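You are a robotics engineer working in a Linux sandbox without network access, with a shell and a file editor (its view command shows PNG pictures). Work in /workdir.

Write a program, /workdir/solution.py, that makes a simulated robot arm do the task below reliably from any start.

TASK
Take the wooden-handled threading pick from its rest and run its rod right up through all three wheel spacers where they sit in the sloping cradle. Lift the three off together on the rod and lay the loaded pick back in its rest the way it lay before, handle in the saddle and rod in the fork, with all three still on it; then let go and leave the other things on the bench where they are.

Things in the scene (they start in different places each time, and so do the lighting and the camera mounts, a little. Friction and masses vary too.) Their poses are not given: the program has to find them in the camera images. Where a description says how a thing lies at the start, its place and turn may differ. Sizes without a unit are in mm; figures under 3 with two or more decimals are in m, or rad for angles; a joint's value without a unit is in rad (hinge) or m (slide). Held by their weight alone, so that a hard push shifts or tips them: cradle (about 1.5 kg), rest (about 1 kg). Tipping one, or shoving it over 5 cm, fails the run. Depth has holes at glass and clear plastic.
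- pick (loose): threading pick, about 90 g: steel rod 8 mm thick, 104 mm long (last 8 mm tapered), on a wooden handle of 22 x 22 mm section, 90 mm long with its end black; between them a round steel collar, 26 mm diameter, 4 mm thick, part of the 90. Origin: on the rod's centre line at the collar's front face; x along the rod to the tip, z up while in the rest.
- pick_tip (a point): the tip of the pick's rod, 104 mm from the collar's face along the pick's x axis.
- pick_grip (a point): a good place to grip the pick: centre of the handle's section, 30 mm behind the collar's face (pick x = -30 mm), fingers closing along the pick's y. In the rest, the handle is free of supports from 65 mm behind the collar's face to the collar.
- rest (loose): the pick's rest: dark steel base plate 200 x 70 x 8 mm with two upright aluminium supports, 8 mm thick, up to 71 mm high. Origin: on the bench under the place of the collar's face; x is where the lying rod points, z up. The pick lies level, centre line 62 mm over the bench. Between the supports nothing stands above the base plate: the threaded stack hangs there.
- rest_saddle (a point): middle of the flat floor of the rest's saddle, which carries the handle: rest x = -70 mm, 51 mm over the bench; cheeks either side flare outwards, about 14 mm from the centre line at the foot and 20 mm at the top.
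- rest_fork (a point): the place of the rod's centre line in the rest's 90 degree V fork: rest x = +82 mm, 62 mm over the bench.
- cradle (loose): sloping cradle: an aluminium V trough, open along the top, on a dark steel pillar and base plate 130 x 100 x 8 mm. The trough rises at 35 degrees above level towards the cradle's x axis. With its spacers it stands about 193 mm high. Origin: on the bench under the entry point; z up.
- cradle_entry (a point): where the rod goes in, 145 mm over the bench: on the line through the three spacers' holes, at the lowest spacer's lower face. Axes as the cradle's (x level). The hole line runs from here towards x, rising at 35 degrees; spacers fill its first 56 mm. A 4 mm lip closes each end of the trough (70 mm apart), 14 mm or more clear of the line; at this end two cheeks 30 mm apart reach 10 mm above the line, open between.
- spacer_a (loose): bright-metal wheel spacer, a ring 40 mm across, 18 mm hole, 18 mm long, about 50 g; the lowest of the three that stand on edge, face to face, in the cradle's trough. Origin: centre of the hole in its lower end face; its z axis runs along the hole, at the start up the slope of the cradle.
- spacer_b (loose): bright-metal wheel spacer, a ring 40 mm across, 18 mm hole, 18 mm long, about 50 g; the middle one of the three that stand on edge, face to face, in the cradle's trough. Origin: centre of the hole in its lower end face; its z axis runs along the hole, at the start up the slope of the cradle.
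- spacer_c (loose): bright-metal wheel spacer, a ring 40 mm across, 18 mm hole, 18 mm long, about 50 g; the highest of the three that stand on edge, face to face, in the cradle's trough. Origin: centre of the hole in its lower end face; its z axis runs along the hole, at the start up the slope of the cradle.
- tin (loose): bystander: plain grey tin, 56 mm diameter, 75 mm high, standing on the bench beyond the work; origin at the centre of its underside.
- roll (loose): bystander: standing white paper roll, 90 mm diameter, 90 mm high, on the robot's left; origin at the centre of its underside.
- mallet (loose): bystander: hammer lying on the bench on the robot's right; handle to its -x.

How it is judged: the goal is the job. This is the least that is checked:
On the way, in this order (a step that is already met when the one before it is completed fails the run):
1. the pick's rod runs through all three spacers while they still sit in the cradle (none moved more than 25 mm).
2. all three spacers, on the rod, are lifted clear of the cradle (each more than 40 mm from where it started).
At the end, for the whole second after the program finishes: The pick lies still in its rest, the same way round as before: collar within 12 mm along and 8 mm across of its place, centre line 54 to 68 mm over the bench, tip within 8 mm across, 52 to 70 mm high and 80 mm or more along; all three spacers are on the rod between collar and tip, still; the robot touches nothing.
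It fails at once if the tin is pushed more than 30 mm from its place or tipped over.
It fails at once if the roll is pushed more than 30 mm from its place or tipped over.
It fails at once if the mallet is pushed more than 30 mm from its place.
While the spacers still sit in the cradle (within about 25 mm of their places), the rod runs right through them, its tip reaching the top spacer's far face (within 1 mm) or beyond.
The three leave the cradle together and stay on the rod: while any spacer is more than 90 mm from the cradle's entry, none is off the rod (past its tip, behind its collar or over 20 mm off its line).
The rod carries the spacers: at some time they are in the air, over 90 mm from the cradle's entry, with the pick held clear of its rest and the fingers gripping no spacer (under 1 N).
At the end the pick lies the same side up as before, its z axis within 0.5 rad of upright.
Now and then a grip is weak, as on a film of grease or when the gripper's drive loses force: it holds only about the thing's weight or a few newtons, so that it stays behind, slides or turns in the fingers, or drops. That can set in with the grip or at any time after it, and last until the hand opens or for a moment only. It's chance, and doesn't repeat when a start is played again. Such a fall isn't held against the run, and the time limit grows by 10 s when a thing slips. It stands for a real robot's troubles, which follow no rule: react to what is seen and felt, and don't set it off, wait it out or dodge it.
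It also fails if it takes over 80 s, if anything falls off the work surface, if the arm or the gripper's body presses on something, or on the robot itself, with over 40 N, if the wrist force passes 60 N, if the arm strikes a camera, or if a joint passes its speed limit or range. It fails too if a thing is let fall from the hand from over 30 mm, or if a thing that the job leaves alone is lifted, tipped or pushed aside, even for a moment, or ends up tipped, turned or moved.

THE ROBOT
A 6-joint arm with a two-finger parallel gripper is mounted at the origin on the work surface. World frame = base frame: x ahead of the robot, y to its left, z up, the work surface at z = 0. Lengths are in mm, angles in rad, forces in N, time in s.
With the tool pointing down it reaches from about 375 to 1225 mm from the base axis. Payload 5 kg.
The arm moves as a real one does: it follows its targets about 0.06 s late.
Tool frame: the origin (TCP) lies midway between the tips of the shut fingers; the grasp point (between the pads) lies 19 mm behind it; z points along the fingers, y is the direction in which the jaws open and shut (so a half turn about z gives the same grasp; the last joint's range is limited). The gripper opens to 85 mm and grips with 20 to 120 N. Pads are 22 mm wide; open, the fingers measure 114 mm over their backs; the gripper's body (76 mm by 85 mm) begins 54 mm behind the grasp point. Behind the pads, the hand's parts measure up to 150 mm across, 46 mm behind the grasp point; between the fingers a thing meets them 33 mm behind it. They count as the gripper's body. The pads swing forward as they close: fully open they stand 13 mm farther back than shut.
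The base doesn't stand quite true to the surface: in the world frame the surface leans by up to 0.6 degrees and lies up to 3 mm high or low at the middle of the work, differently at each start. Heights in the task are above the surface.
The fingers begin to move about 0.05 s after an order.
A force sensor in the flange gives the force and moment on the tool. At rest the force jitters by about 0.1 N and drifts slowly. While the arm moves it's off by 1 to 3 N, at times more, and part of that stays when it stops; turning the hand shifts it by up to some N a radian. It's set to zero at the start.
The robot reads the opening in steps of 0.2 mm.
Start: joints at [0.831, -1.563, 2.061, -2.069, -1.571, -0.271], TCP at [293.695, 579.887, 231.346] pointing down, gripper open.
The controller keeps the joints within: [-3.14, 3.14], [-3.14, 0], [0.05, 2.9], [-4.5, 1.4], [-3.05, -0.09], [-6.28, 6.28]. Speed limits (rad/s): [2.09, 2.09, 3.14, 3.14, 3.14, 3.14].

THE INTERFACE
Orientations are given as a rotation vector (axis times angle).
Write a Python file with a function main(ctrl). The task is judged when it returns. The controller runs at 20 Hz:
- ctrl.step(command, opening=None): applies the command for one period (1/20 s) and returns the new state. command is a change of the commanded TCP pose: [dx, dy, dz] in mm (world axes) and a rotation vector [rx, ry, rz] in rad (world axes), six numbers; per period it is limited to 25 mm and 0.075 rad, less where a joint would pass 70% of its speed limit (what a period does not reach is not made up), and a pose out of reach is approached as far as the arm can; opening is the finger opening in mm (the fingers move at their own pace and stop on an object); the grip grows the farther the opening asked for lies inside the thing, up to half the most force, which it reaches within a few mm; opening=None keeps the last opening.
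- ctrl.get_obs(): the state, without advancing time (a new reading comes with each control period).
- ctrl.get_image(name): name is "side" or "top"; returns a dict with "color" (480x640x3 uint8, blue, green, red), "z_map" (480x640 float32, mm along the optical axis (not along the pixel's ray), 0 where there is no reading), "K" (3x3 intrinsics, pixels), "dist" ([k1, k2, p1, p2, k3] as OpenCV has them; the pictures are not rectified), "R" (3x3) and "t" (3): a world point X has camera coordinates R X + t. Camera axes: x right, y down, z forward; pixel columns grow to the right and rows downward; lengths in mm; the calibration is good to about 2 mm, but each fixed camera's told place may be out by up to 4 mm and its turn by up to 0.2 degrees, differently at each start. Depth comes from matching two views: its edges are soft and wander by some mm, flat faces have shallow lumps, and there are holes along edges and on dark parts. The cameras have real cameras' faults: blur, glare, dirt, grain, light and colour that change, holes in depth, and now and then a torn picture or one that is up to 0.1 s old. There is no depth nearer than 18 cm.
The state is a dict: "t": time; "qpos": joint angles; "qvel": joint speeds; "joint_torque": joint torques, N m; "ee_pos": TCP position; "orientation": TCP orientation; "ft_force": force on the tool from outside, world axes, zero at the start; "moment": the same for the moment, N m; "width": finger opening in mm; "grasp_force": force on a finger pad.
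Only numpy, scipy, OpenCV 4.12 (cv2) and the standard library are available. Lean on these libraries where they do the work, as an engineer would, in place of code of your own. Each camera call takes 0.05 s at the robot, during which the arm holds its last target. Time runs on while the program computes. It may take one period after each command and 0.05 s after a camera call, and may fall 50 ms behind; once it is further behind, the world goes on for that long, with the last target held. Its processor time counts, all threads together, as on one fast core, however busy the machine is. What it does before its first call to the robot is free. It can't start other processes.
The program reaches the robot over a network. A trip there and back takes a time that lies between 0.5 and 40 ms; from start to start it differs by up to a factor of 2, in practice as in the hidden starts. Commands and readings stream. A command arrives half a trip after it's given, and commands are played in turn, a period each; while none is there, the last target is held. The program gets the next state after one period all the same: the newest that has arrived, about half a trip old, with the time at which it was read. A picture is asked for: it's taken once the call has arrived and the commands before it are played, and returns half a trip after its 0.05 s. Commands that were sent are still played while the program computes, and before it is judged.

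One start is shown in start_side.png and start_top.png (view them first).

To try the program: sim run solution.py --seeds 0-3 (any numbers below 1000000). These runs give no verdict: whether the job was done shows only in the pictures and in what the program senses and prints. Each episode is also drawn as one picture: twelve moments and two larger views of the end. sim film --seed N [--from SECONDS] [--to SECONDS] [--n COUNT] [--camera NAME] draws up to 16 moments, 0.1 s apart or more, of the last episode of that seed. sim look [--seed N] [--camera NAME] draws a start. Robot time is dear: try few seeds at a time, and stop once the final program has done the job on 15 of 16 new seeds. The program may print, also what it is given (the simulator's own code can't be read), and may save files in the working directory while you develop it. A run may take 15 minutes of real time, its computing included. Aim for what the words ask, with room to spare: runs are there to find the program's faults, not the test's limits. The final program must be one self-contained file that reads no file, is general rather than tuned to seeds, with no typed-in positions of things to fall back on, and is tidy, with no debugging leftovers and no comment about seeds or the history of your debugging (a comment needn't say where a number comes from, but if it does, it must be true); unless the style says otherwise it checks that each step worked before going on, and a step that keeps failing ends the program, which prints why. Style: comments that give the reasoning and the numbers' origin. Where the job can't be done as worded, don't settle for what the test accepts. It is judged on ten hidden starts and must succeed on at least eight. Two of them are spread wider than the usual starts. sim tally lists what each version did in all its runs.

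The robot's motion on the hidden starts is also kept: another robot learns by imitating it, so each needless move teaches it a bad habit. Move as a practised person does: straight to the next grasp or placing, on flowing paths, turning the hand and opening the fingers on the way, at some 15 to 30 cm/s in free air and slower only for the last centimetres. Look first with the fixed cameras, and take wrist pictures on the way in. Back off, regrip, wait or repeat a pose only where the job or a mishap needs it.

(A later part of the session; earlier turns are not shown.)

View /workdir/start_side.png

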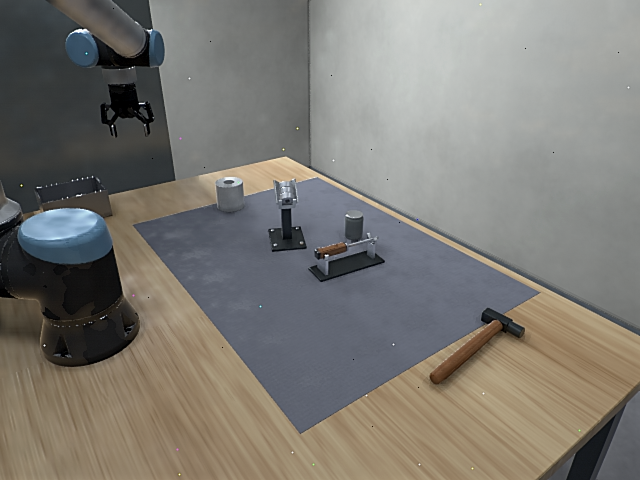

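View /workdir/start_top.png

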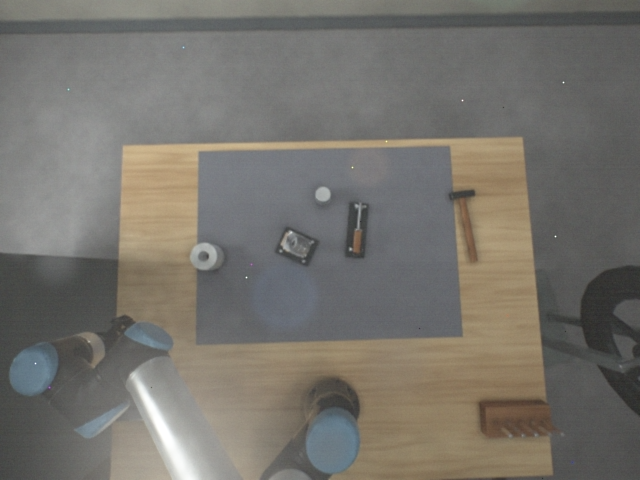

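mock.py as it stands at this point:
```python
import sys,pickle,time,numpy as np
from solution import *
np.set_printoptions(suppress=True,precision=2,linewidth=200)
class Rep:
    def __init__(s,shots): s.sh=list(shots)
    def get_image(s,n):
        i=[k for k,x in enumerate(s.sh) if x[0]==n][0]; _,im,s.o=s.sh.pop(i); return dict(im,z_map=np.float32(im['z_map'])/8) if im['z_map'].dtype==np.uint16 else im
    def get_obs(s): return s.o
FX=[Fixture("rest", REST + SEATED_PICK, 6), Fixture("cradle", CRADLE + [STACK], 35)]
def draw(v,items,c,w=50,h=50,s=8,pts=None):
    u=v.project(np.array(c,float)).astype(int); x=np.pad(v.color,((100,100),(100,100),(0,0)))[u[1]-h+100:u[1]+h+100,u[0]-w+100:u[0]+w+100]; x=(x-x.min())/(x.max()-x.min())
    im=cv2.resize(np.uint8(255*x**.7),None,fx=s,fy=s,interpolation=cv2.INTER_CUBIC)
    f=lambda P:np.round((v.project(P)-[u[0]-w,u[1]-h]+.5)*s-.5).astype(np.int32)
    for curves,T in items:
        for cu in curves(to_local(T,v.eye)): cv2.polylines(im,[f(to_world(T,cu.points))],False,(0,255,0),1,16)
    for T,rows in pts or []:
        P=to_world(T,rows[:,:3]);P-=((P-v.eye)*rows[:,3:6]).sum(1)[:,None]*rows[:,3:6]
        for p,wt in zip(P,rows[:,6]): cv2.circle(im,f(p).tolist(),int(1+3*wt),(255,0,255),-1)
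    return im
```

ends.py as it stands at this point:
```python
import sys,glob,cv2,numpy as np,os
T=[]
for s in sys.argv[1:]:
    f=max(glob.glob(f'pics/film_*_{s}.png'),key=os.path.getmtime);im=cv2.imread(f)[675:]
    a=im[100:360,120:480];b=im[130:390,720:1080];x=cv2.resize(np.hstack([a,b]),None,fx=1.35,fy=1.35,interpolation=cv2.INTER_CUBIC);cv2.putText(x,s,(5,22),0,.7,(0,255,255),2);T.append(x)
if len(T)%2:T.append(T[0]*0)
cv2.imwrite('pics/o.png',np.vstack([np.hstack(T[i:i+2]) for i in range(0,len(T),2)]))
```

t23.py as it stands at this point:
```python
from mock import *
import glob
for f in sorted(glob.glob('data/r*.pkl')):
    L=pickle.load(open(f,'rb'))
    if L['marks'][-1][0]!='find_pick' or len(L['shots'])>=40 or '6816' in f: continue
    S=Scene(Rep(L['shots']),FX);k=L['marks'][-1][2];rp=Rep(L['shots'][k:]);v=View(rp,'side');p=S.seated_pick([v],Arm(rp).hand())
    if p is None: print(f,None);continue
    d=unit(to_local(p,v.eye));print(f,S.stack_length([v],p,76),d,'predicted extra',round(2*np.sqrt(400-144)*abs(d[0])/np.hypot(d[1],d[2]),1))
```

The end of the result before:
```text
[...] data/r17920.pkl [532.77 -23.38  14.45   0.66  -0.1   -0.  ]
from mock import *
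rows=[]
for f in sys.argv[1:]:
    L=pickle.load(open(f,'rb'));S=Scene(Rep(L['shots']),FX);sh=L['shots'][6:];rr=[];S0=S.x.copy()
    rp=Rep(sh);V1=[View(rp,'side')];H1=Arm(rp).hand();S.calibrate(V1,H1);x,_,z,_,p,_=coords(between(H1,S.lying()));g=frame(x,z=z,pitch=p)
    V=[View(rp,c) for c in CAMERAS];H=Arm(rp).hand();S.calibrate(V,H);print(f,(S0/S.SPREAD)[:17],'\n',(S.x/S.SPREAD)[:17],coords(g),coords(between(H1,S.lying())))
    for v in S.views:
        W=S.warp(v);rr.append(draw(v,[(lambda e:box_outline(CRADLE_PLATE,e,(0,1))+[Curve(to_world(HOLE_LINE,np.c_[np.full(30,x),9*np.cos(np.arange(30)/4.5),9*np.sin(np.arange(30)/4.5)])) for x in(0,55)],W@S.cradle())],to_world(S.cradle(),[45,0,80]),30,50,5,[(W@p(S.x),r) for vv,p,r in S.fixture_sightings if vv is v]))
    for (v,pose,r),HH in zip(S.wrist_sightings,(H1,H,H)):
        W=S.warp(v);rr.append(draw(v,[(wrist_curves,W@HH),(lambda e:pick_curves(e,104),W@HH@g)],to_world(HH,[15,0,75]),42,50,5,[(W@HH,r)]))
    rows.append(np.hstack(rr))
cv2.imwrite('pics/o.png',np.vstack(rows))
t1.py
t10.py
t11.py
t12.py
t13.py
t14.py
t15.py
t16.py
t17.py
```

```bash
cd /workdir && export OPENBLAS_NUM_THREADS=1; cat > t27.py <<'E'
from mock import *
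import glob
for f in sorted(glob.glob('data/r*.pkl')):
    L=pickle.load(open(f,'rb'));rp=Rep(L['shots']);S=Scene(rp,FX)
    v=View(rp,'side');H=Arm(rp).hand();S.calibrate([v],H);x,_,z,_,p,_=coords(between(H,S.lying()));g=frame(x,z=z,pitch=p);out=[]
    V=[]
    for n,im,o in L['shots'][7:15]:
        if not 20<o['width']<24: break
        r=Rep([(n,im,o)]);V.append(View(r,n));H=Arm(r).hand()
        if n=='top': continue
        k=S.held_pick(V,H,g);out.append('same' if k is g else str(coords(k@np.linalg.inv(g))[[0,2,4]]*(1,1,57)));V=[]
    print(f,out)
E
python t27.py; md5sum solution.py; sim run solution.py --seeds 3000-3003 | grep -v "drawn\|printed:" && python ends.py 3000 3001 3002 3003
```

View /workdir/pics/o.png

```text
data/r13797.pkl ['same', 'same']
data/r14364.pkl ['same', '[  5.07  13.07 -31.36]', '[  0.16  -1.55 -33.58]']
data/r14878.pkl ['same', 'same']
data/r15644.pkl ['same', 'same']
data/r17920.pkl ['same', 'same']
data/r20424.pkl ['same', 'same']
data/r21199.pkl ['same', 'same']
data/r36175.pkl ['same', 'same']
data/r4860.pkl ['same', 'same']
data/r5171.pkl ['same', 'same']
data/r6816.pkl ['same', '[  3.73  -2.56 -42.23]']
data/r7871.pkl ['same', 'same']
data/r9884.pkl ['same', 'same', 'same']
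5f82d93c82af88caef6879a1841b7d28  solution.py
seed 3000: ran (16.89 s, 2.83 s of it while the program computed)
  peaks (forces smoothed over 0.04 s; joint_speed as a share of its limit): {'wrist_N': 5.17, 'joint_speed': 0.4}
    Done: the pick lies in its rest with the three spacers on its rod.
seed 3001: ran (17.33 s, 0.93 s of it while the program computed)
  peaks (forces smoothed over 0.04 s; joint_speed as a share of its limit): {'wrist_N': 4.01, 'joint_speed': 0.34}
    Done: the pick lies in its rest with the three spacers on its rod.
seed 3002: ran (16.42 s, 0.97 s of it while the program computed)
  peaks (forces smoothed over 0.04 s; joint_speed as a share of its limit): {'wrist_N': 3.64, 'joint_speed': 0.33}
    Done: the pick lies in its rest with the three spacers on its rod.
seed 3003: ran (17.01 s, 1.12 s of it while the program computed)
  peaks (forces smoothed over 0.04 s; joint_speed as a share of its limit): {'wrist_N': 4.58, 'joint_speed': 0.46}
    Done: the pick lies in its rest with the three spacers on its rod.
4 run
```

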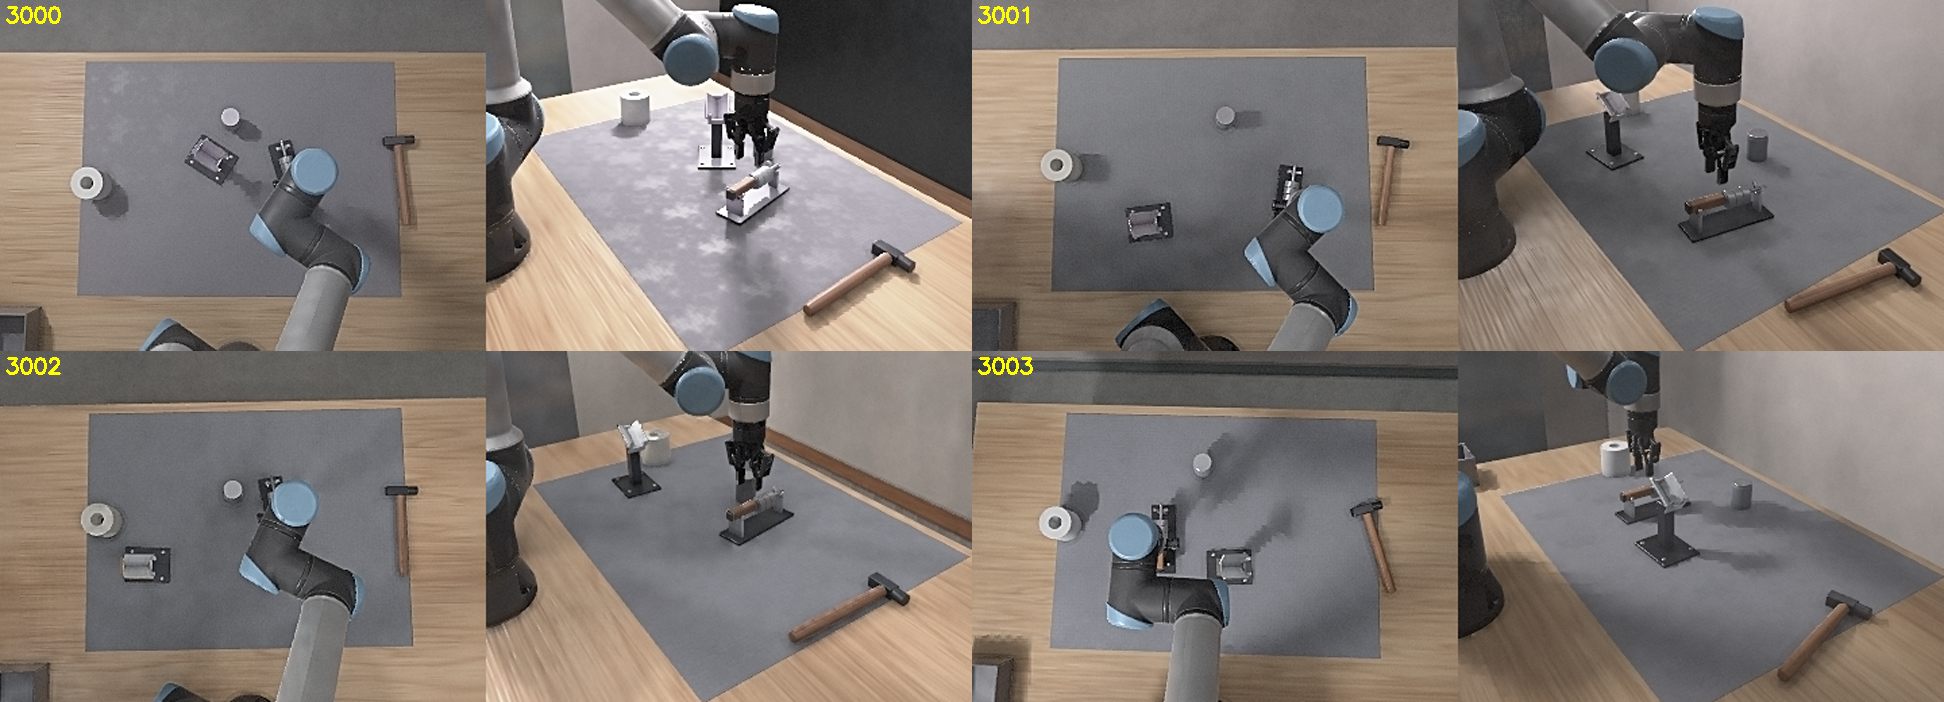

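```bash
cd /workdir && sim run solution.py --seeds 3004-3009 | grep -v "drawn\|printed:" && python ends.py 3004 3005 3006 3007 3008 3009
```

View /workdir/pics/o.png

```text
seed 3004: ran (18.76 s, 1.96 s of it while the program computed)
  peaks (forces smoothed over 0.04 s; joint_speed as a share of its limit): {'wrist_N': 5.44, 'joint_speed': 0.37}
    Done: the pick lies in its rest with the three spacers on its rod.
seed 3005: ran (16.43 s, 0.97 s of it while the program computed)
  peaks (forces smoothed over 0.04 s; joint_speed as a share of its limit): {'wrist_N': 4.01, 'joint_speed': 0.43}
    Done: the pick lies in its rest with the three spacers on its rod.
seed 3006: ran (15.31 s, 0.63 s of it while the program computed)
  peaks (forces smoothed over 0.04 s; joint_speed as a share of its limit): {'wrist_N': 3.51, 'joint_speed': 0.33}
    Done: the pick lies in its rest with the three spacers on its rod.
seed 3007: ran (17.87 s, 1.88 s of it while the program computed)
  peaks (forces smoothed over 0.04 s; joint_speed as a share of its limit): {'wrist_N': 4.0, 'joint_speed': 0.34}
    Done: the pick lies in its rest with the three spacers on its rod.
seed 3008: ran (17.15 s, 1.0 s of it while the program computed)
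  peaks (forces smoothed over 0.04 s; joint_speed as a share of its limit): {'wrist_N': 3.77, 'joint_speed': 0.45}
    Done: the pick lies in its rest with the three spacers on its rod.
seed 3009: ran (18.59 s, 1.37 s of it while the program computed)
  peaks (forces smoothed over 0.04 s; joint_speed as a share of its limit): {'wrist_N': 5.25, 'joint_speed': 0.35}
    8.8 s: the rod was stopped 3 mm in
    Done: the pick lies in its rest with the three spacers on its rod.
6 run
```

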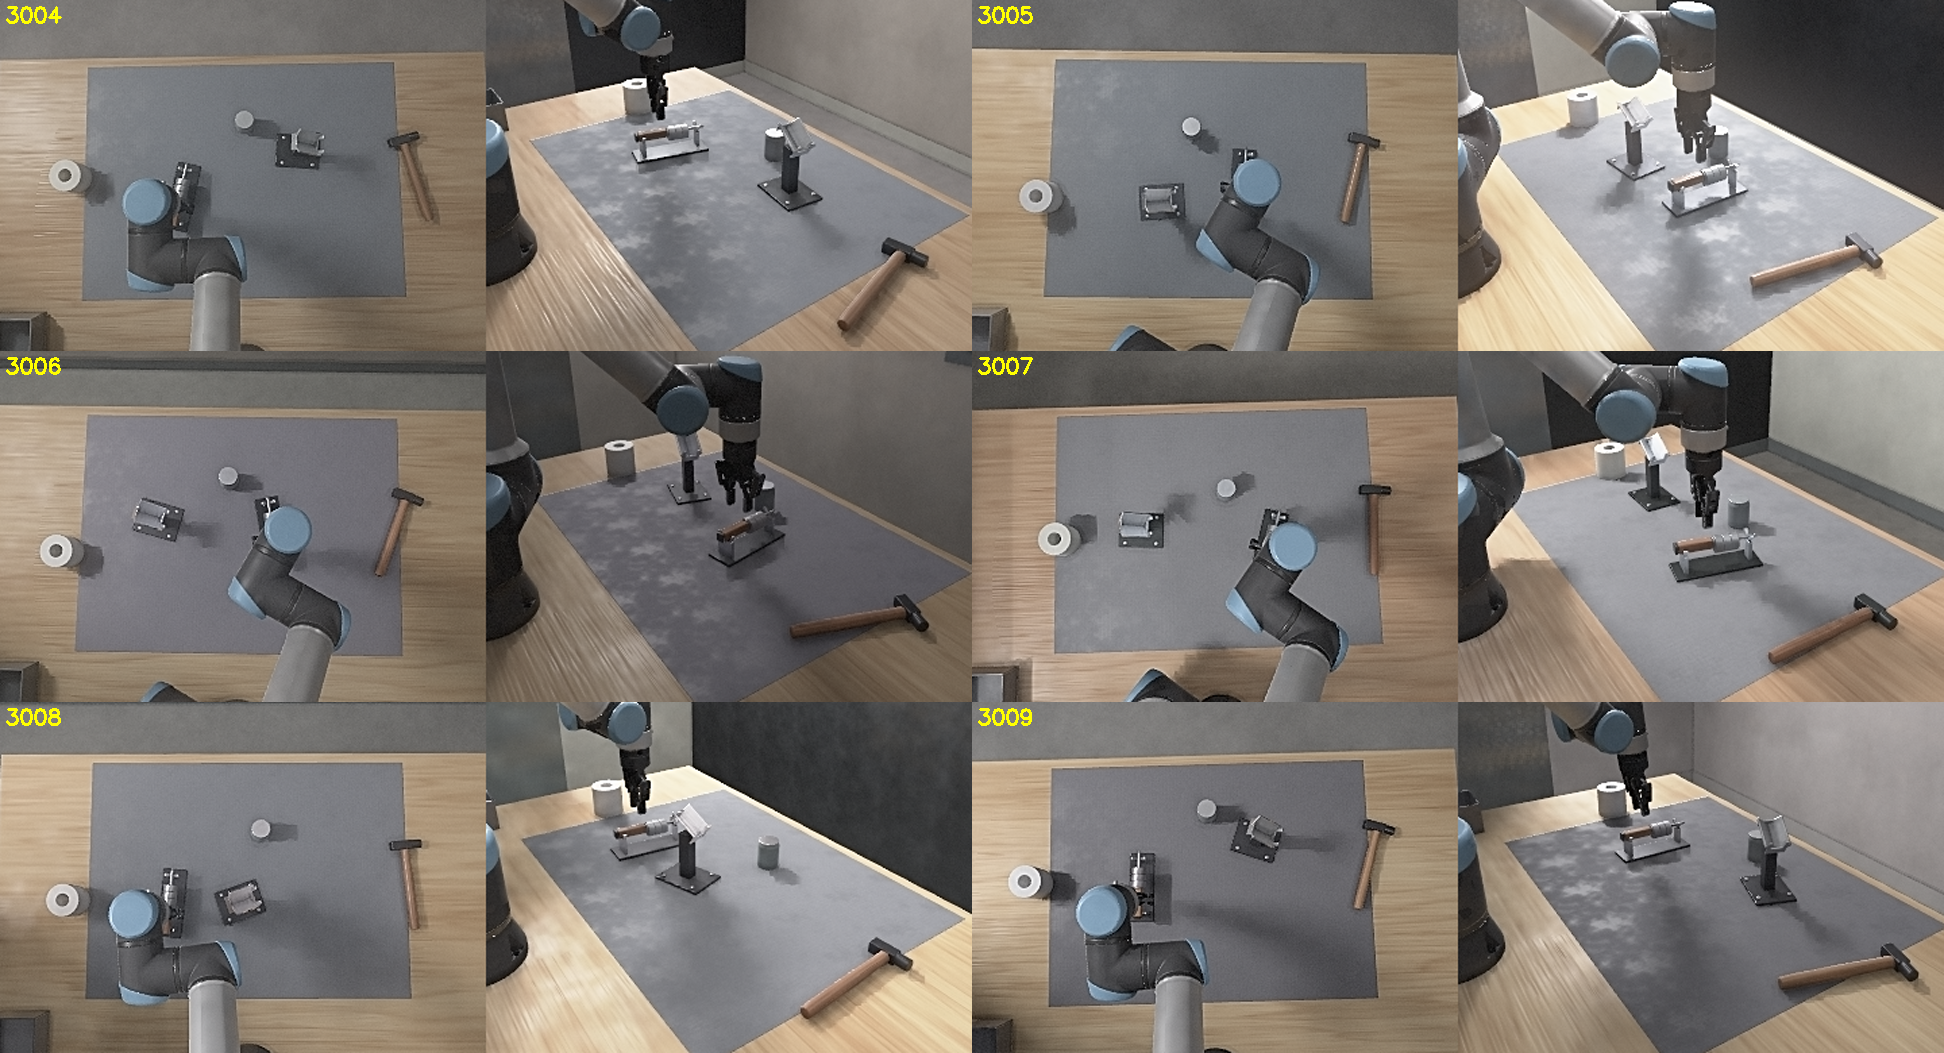

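```bash
cd /workdir && sim run solution.py --seeds 3010-3015 | grep -v "drawn\|printed:" && python ends.py 3010 3011 3012 3013 3014 3015; md5sum solution.py; sim tally
```

View /workdir/pics/o.png

```text
seed 3010: ran (21.82 s, 3.5 s of it while the program computed)
  peaks (forces smoothed over 0.04 s; joint_speed as a share of its limit): {'wrist_N': 11.55, 'joint_speed': 0.32}
    Done: the pick lies in its rest with the three spacers on its rod.
seed 3011: ran (17.39 s, 1.08 s of it while the program computed)
  peaks (forces smoothed over 0.04 s; joint_speed as a share of its limit): {'wrist_N': 4.0, 'joint_speed': 0.35}
    Done: the pick lies in its rest with the three spacers on its rod.
seed 3012: ran (19.35 s, 2.18 s of it while the program computed)
  peaks (forces smoothed over 0.04 s; joint_speed as a share of its limit): {'wrist_N': 3.76, 'joint_speed': 0.32}
    Done: the pick lies in its rest with the three spacers on its rod.
seed 3013: ran (17.2 s, 0.78 s of it while the program computed)
  peaks (forces smoothed over 0.04 s; joint_speed as a share of its limit): {'wrist_N': 5.25, 'joint_speed': 0.35}
    Done: the pick lies in its rest with the three spacers on its rod.
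seed 3014: ran (27.17 s, 1.12 s of it while the program computed)
  peaks (forces smoothed over 0.04 s; joint_speed as a share of its limit): {'wrist_N': 24.3, 'joint_speed': 0.32}
    5.9 s: the grip went weak
    10.0 s: the pick has turned or slid in the fingers
    Done: the pick lies in its rest with the three spacers on its rod.
seed 3015: ran (17.2 s, 1.74 s of it while the program computed)
  peaks (forces smoothed over 0.04 s; joint_speed as a share of its limit): {'wrist_N': 4.09, 'joint_speed': 0.36}
    Done: the pick lies in its rest with the three spacers on its rod.
6 run
5f82d93c82af88caef6879a1841b7d28  solution.py
versions 1-5: 21 runs
version 6, dev_42.py: 1 runs, on seeds 42; peak wrist force 13 N, highest fall 2 mm, largest shift of a thing to be left alone 0 mm
version 7, dev_40.py: 1 runs, on seeds 40; peak wrist force 4 N, highest fall 69 mm, largest shift of a thing to be left alone 0 mm
version 8, dev_41.py: 1 runs, on seeds 41; peak wrist force 8 N, highest fall 186 mm, largest shift of a thing to be left alone 11 mm
version 9, dev_43.py: 1 runs, on seeds 43; peak wrist force 4 N, highest fall 2 mm, largest shift of a thing to be left alone 0 mm
version 10, dev_44.py: 1 runs, on seeds 44; peak wrist force 11 N, highest fall 4 mm, largest shift of a thing to be left alone 0 mm
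version 11, dev_44.py: 1 runs, on seeds 44; peak wrist force 16 N, highest fall 4 mm, largest shift of a thing to be left alone 0 mm
version 12, dev_45.py: 1 runs, on seeds 45; peak wrist force 6 N, highest fall 100 mm, largest shift of a thing to be left alone 19 mm
version 13, solution.py: 4 runs, on seeds 1000-1003; peak wrist force 5 N, highest fall 2 mm, largest shift of a thing to be left alone 0 mm
version 14, solution.py: 4 runs, on seeds 2000-2003; peak wrist force 27 N, highest fall 1 mm, largest shift of a thing to be left alone 0 mm
version 15, dev.py: 1 runs, on seeds 2001; peak wrist force 45 N, highest fall 1 mm, largest shift of a thing to be left alone 0 mm
version 16, dev.py: 2 runs, on seeds 11,2001; peak wrist force 5 N, highest fall 2 mm, largest shift of a thing to be left alone 0 mm
version 17, solution.py as it stands: 16 runs, on seeds 3000-3015; peak wrist force 24 N, highest fall 2 mm, largest shift of a thing to be left alone 3 mm
```

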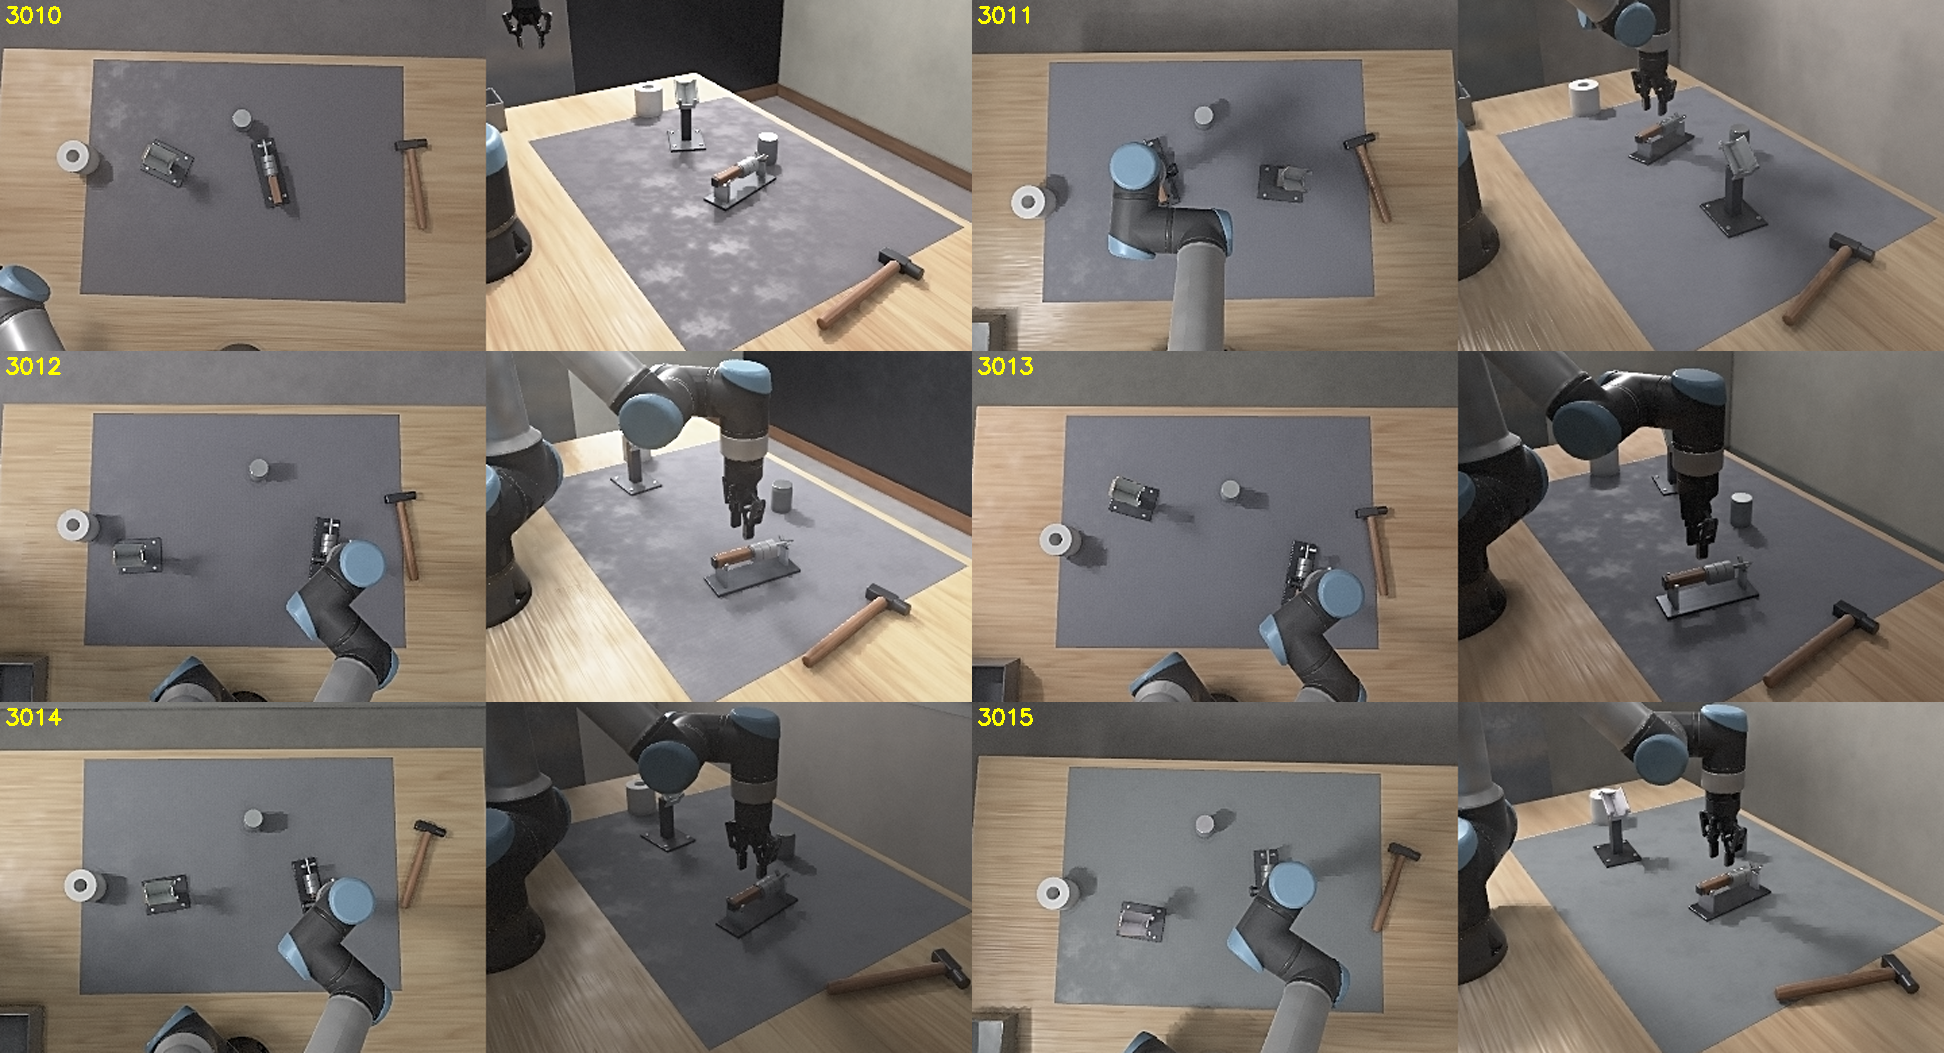

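```bash
cd /workdir && for s in 3010 3014; do a=$(sim film --seed $s --from 0 --to 0.1 --n 1 --camera top | awk '/picture/{print $NF}'); cp $a pics/a$s.png; b=$(sim film --seed $s --from $([ $s = 3010 ] && echo "21.5 --to 21.7" || echo "19.5 --to 19.7") --n 1 --camera top | awk '/picture/{print $NF}'); cp $b pics/b$s.png; done; python - <<'E'
import cv2,numpy as np
R=[]
for s in(3010,3014):
    a,b=[cv2.imread(f'/workdir/pics/{k}{s}.png') for k in'ab'];print(a.shape)
    h,w=a.shape[:2];c=lambda x:cv2.resize(x[int(.22*h):int(.7*h),int(.2*w):int(.8*w)],(640,384),interpolation=cv2.INTER_CUBIC)
    R.append(np.hstack([c(a),c(b),c(np.uint8(np.clip(128+3*(cv2.GaussianBlur(b,(3,3),0).astype(int)-cv2.GaussianBlur(a,(3,3),0)),0,255)))]))
cv2.imwrite('/workdir/pics/o.png',np.vstack(R))
E
```

View /workdir/pics/o.png

```text
(450, 1200, 3)
(450, 1200, 3)
```

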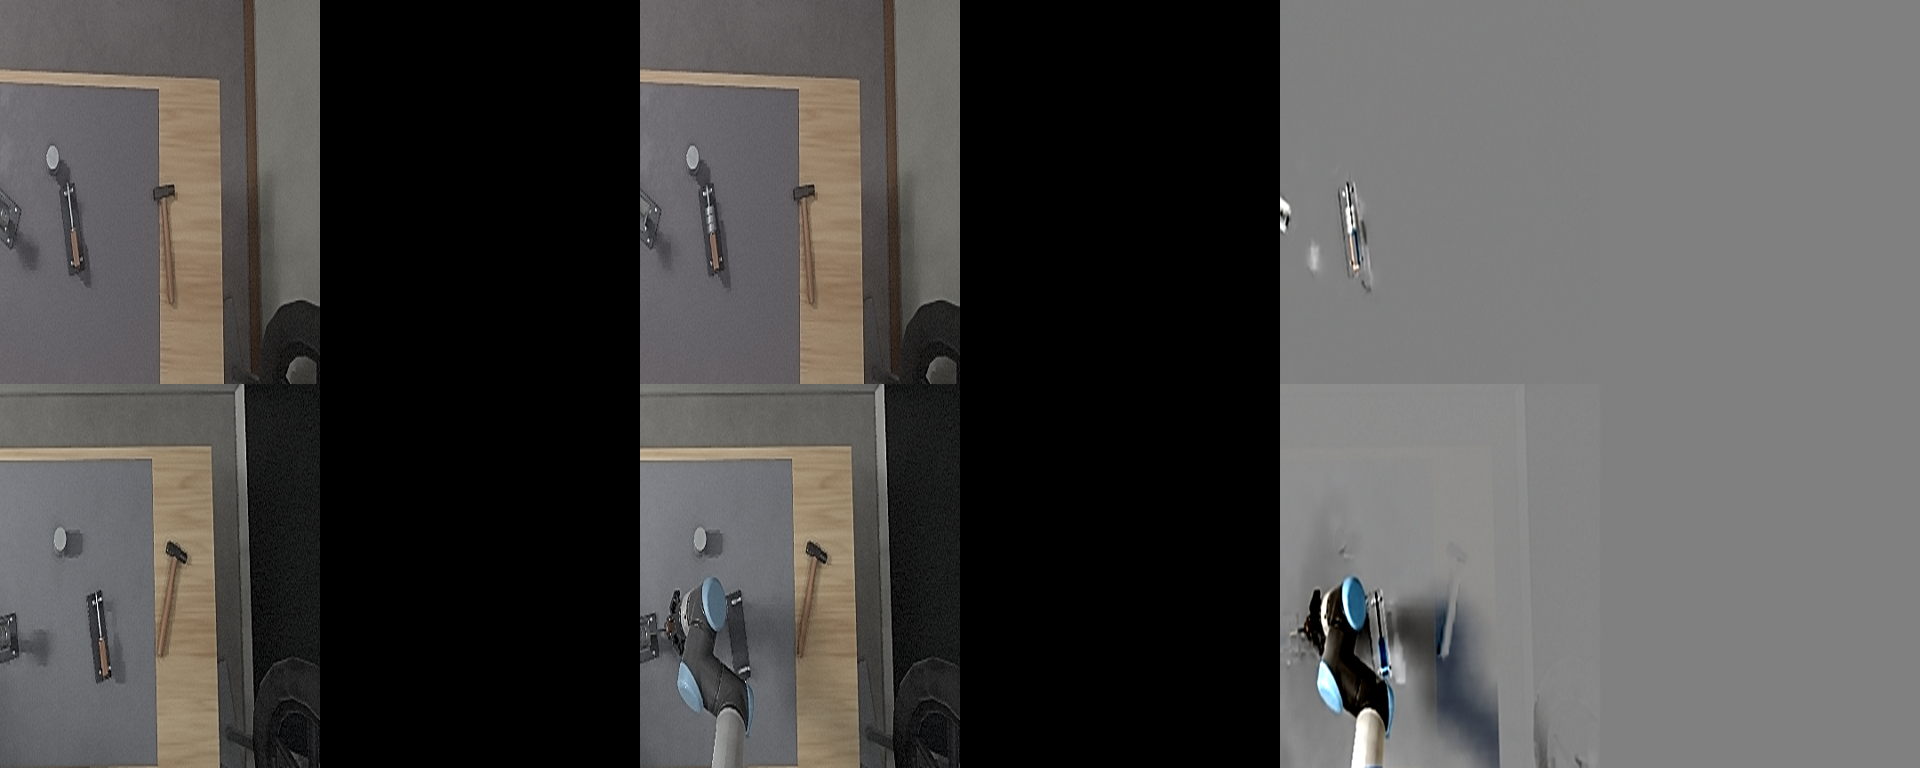

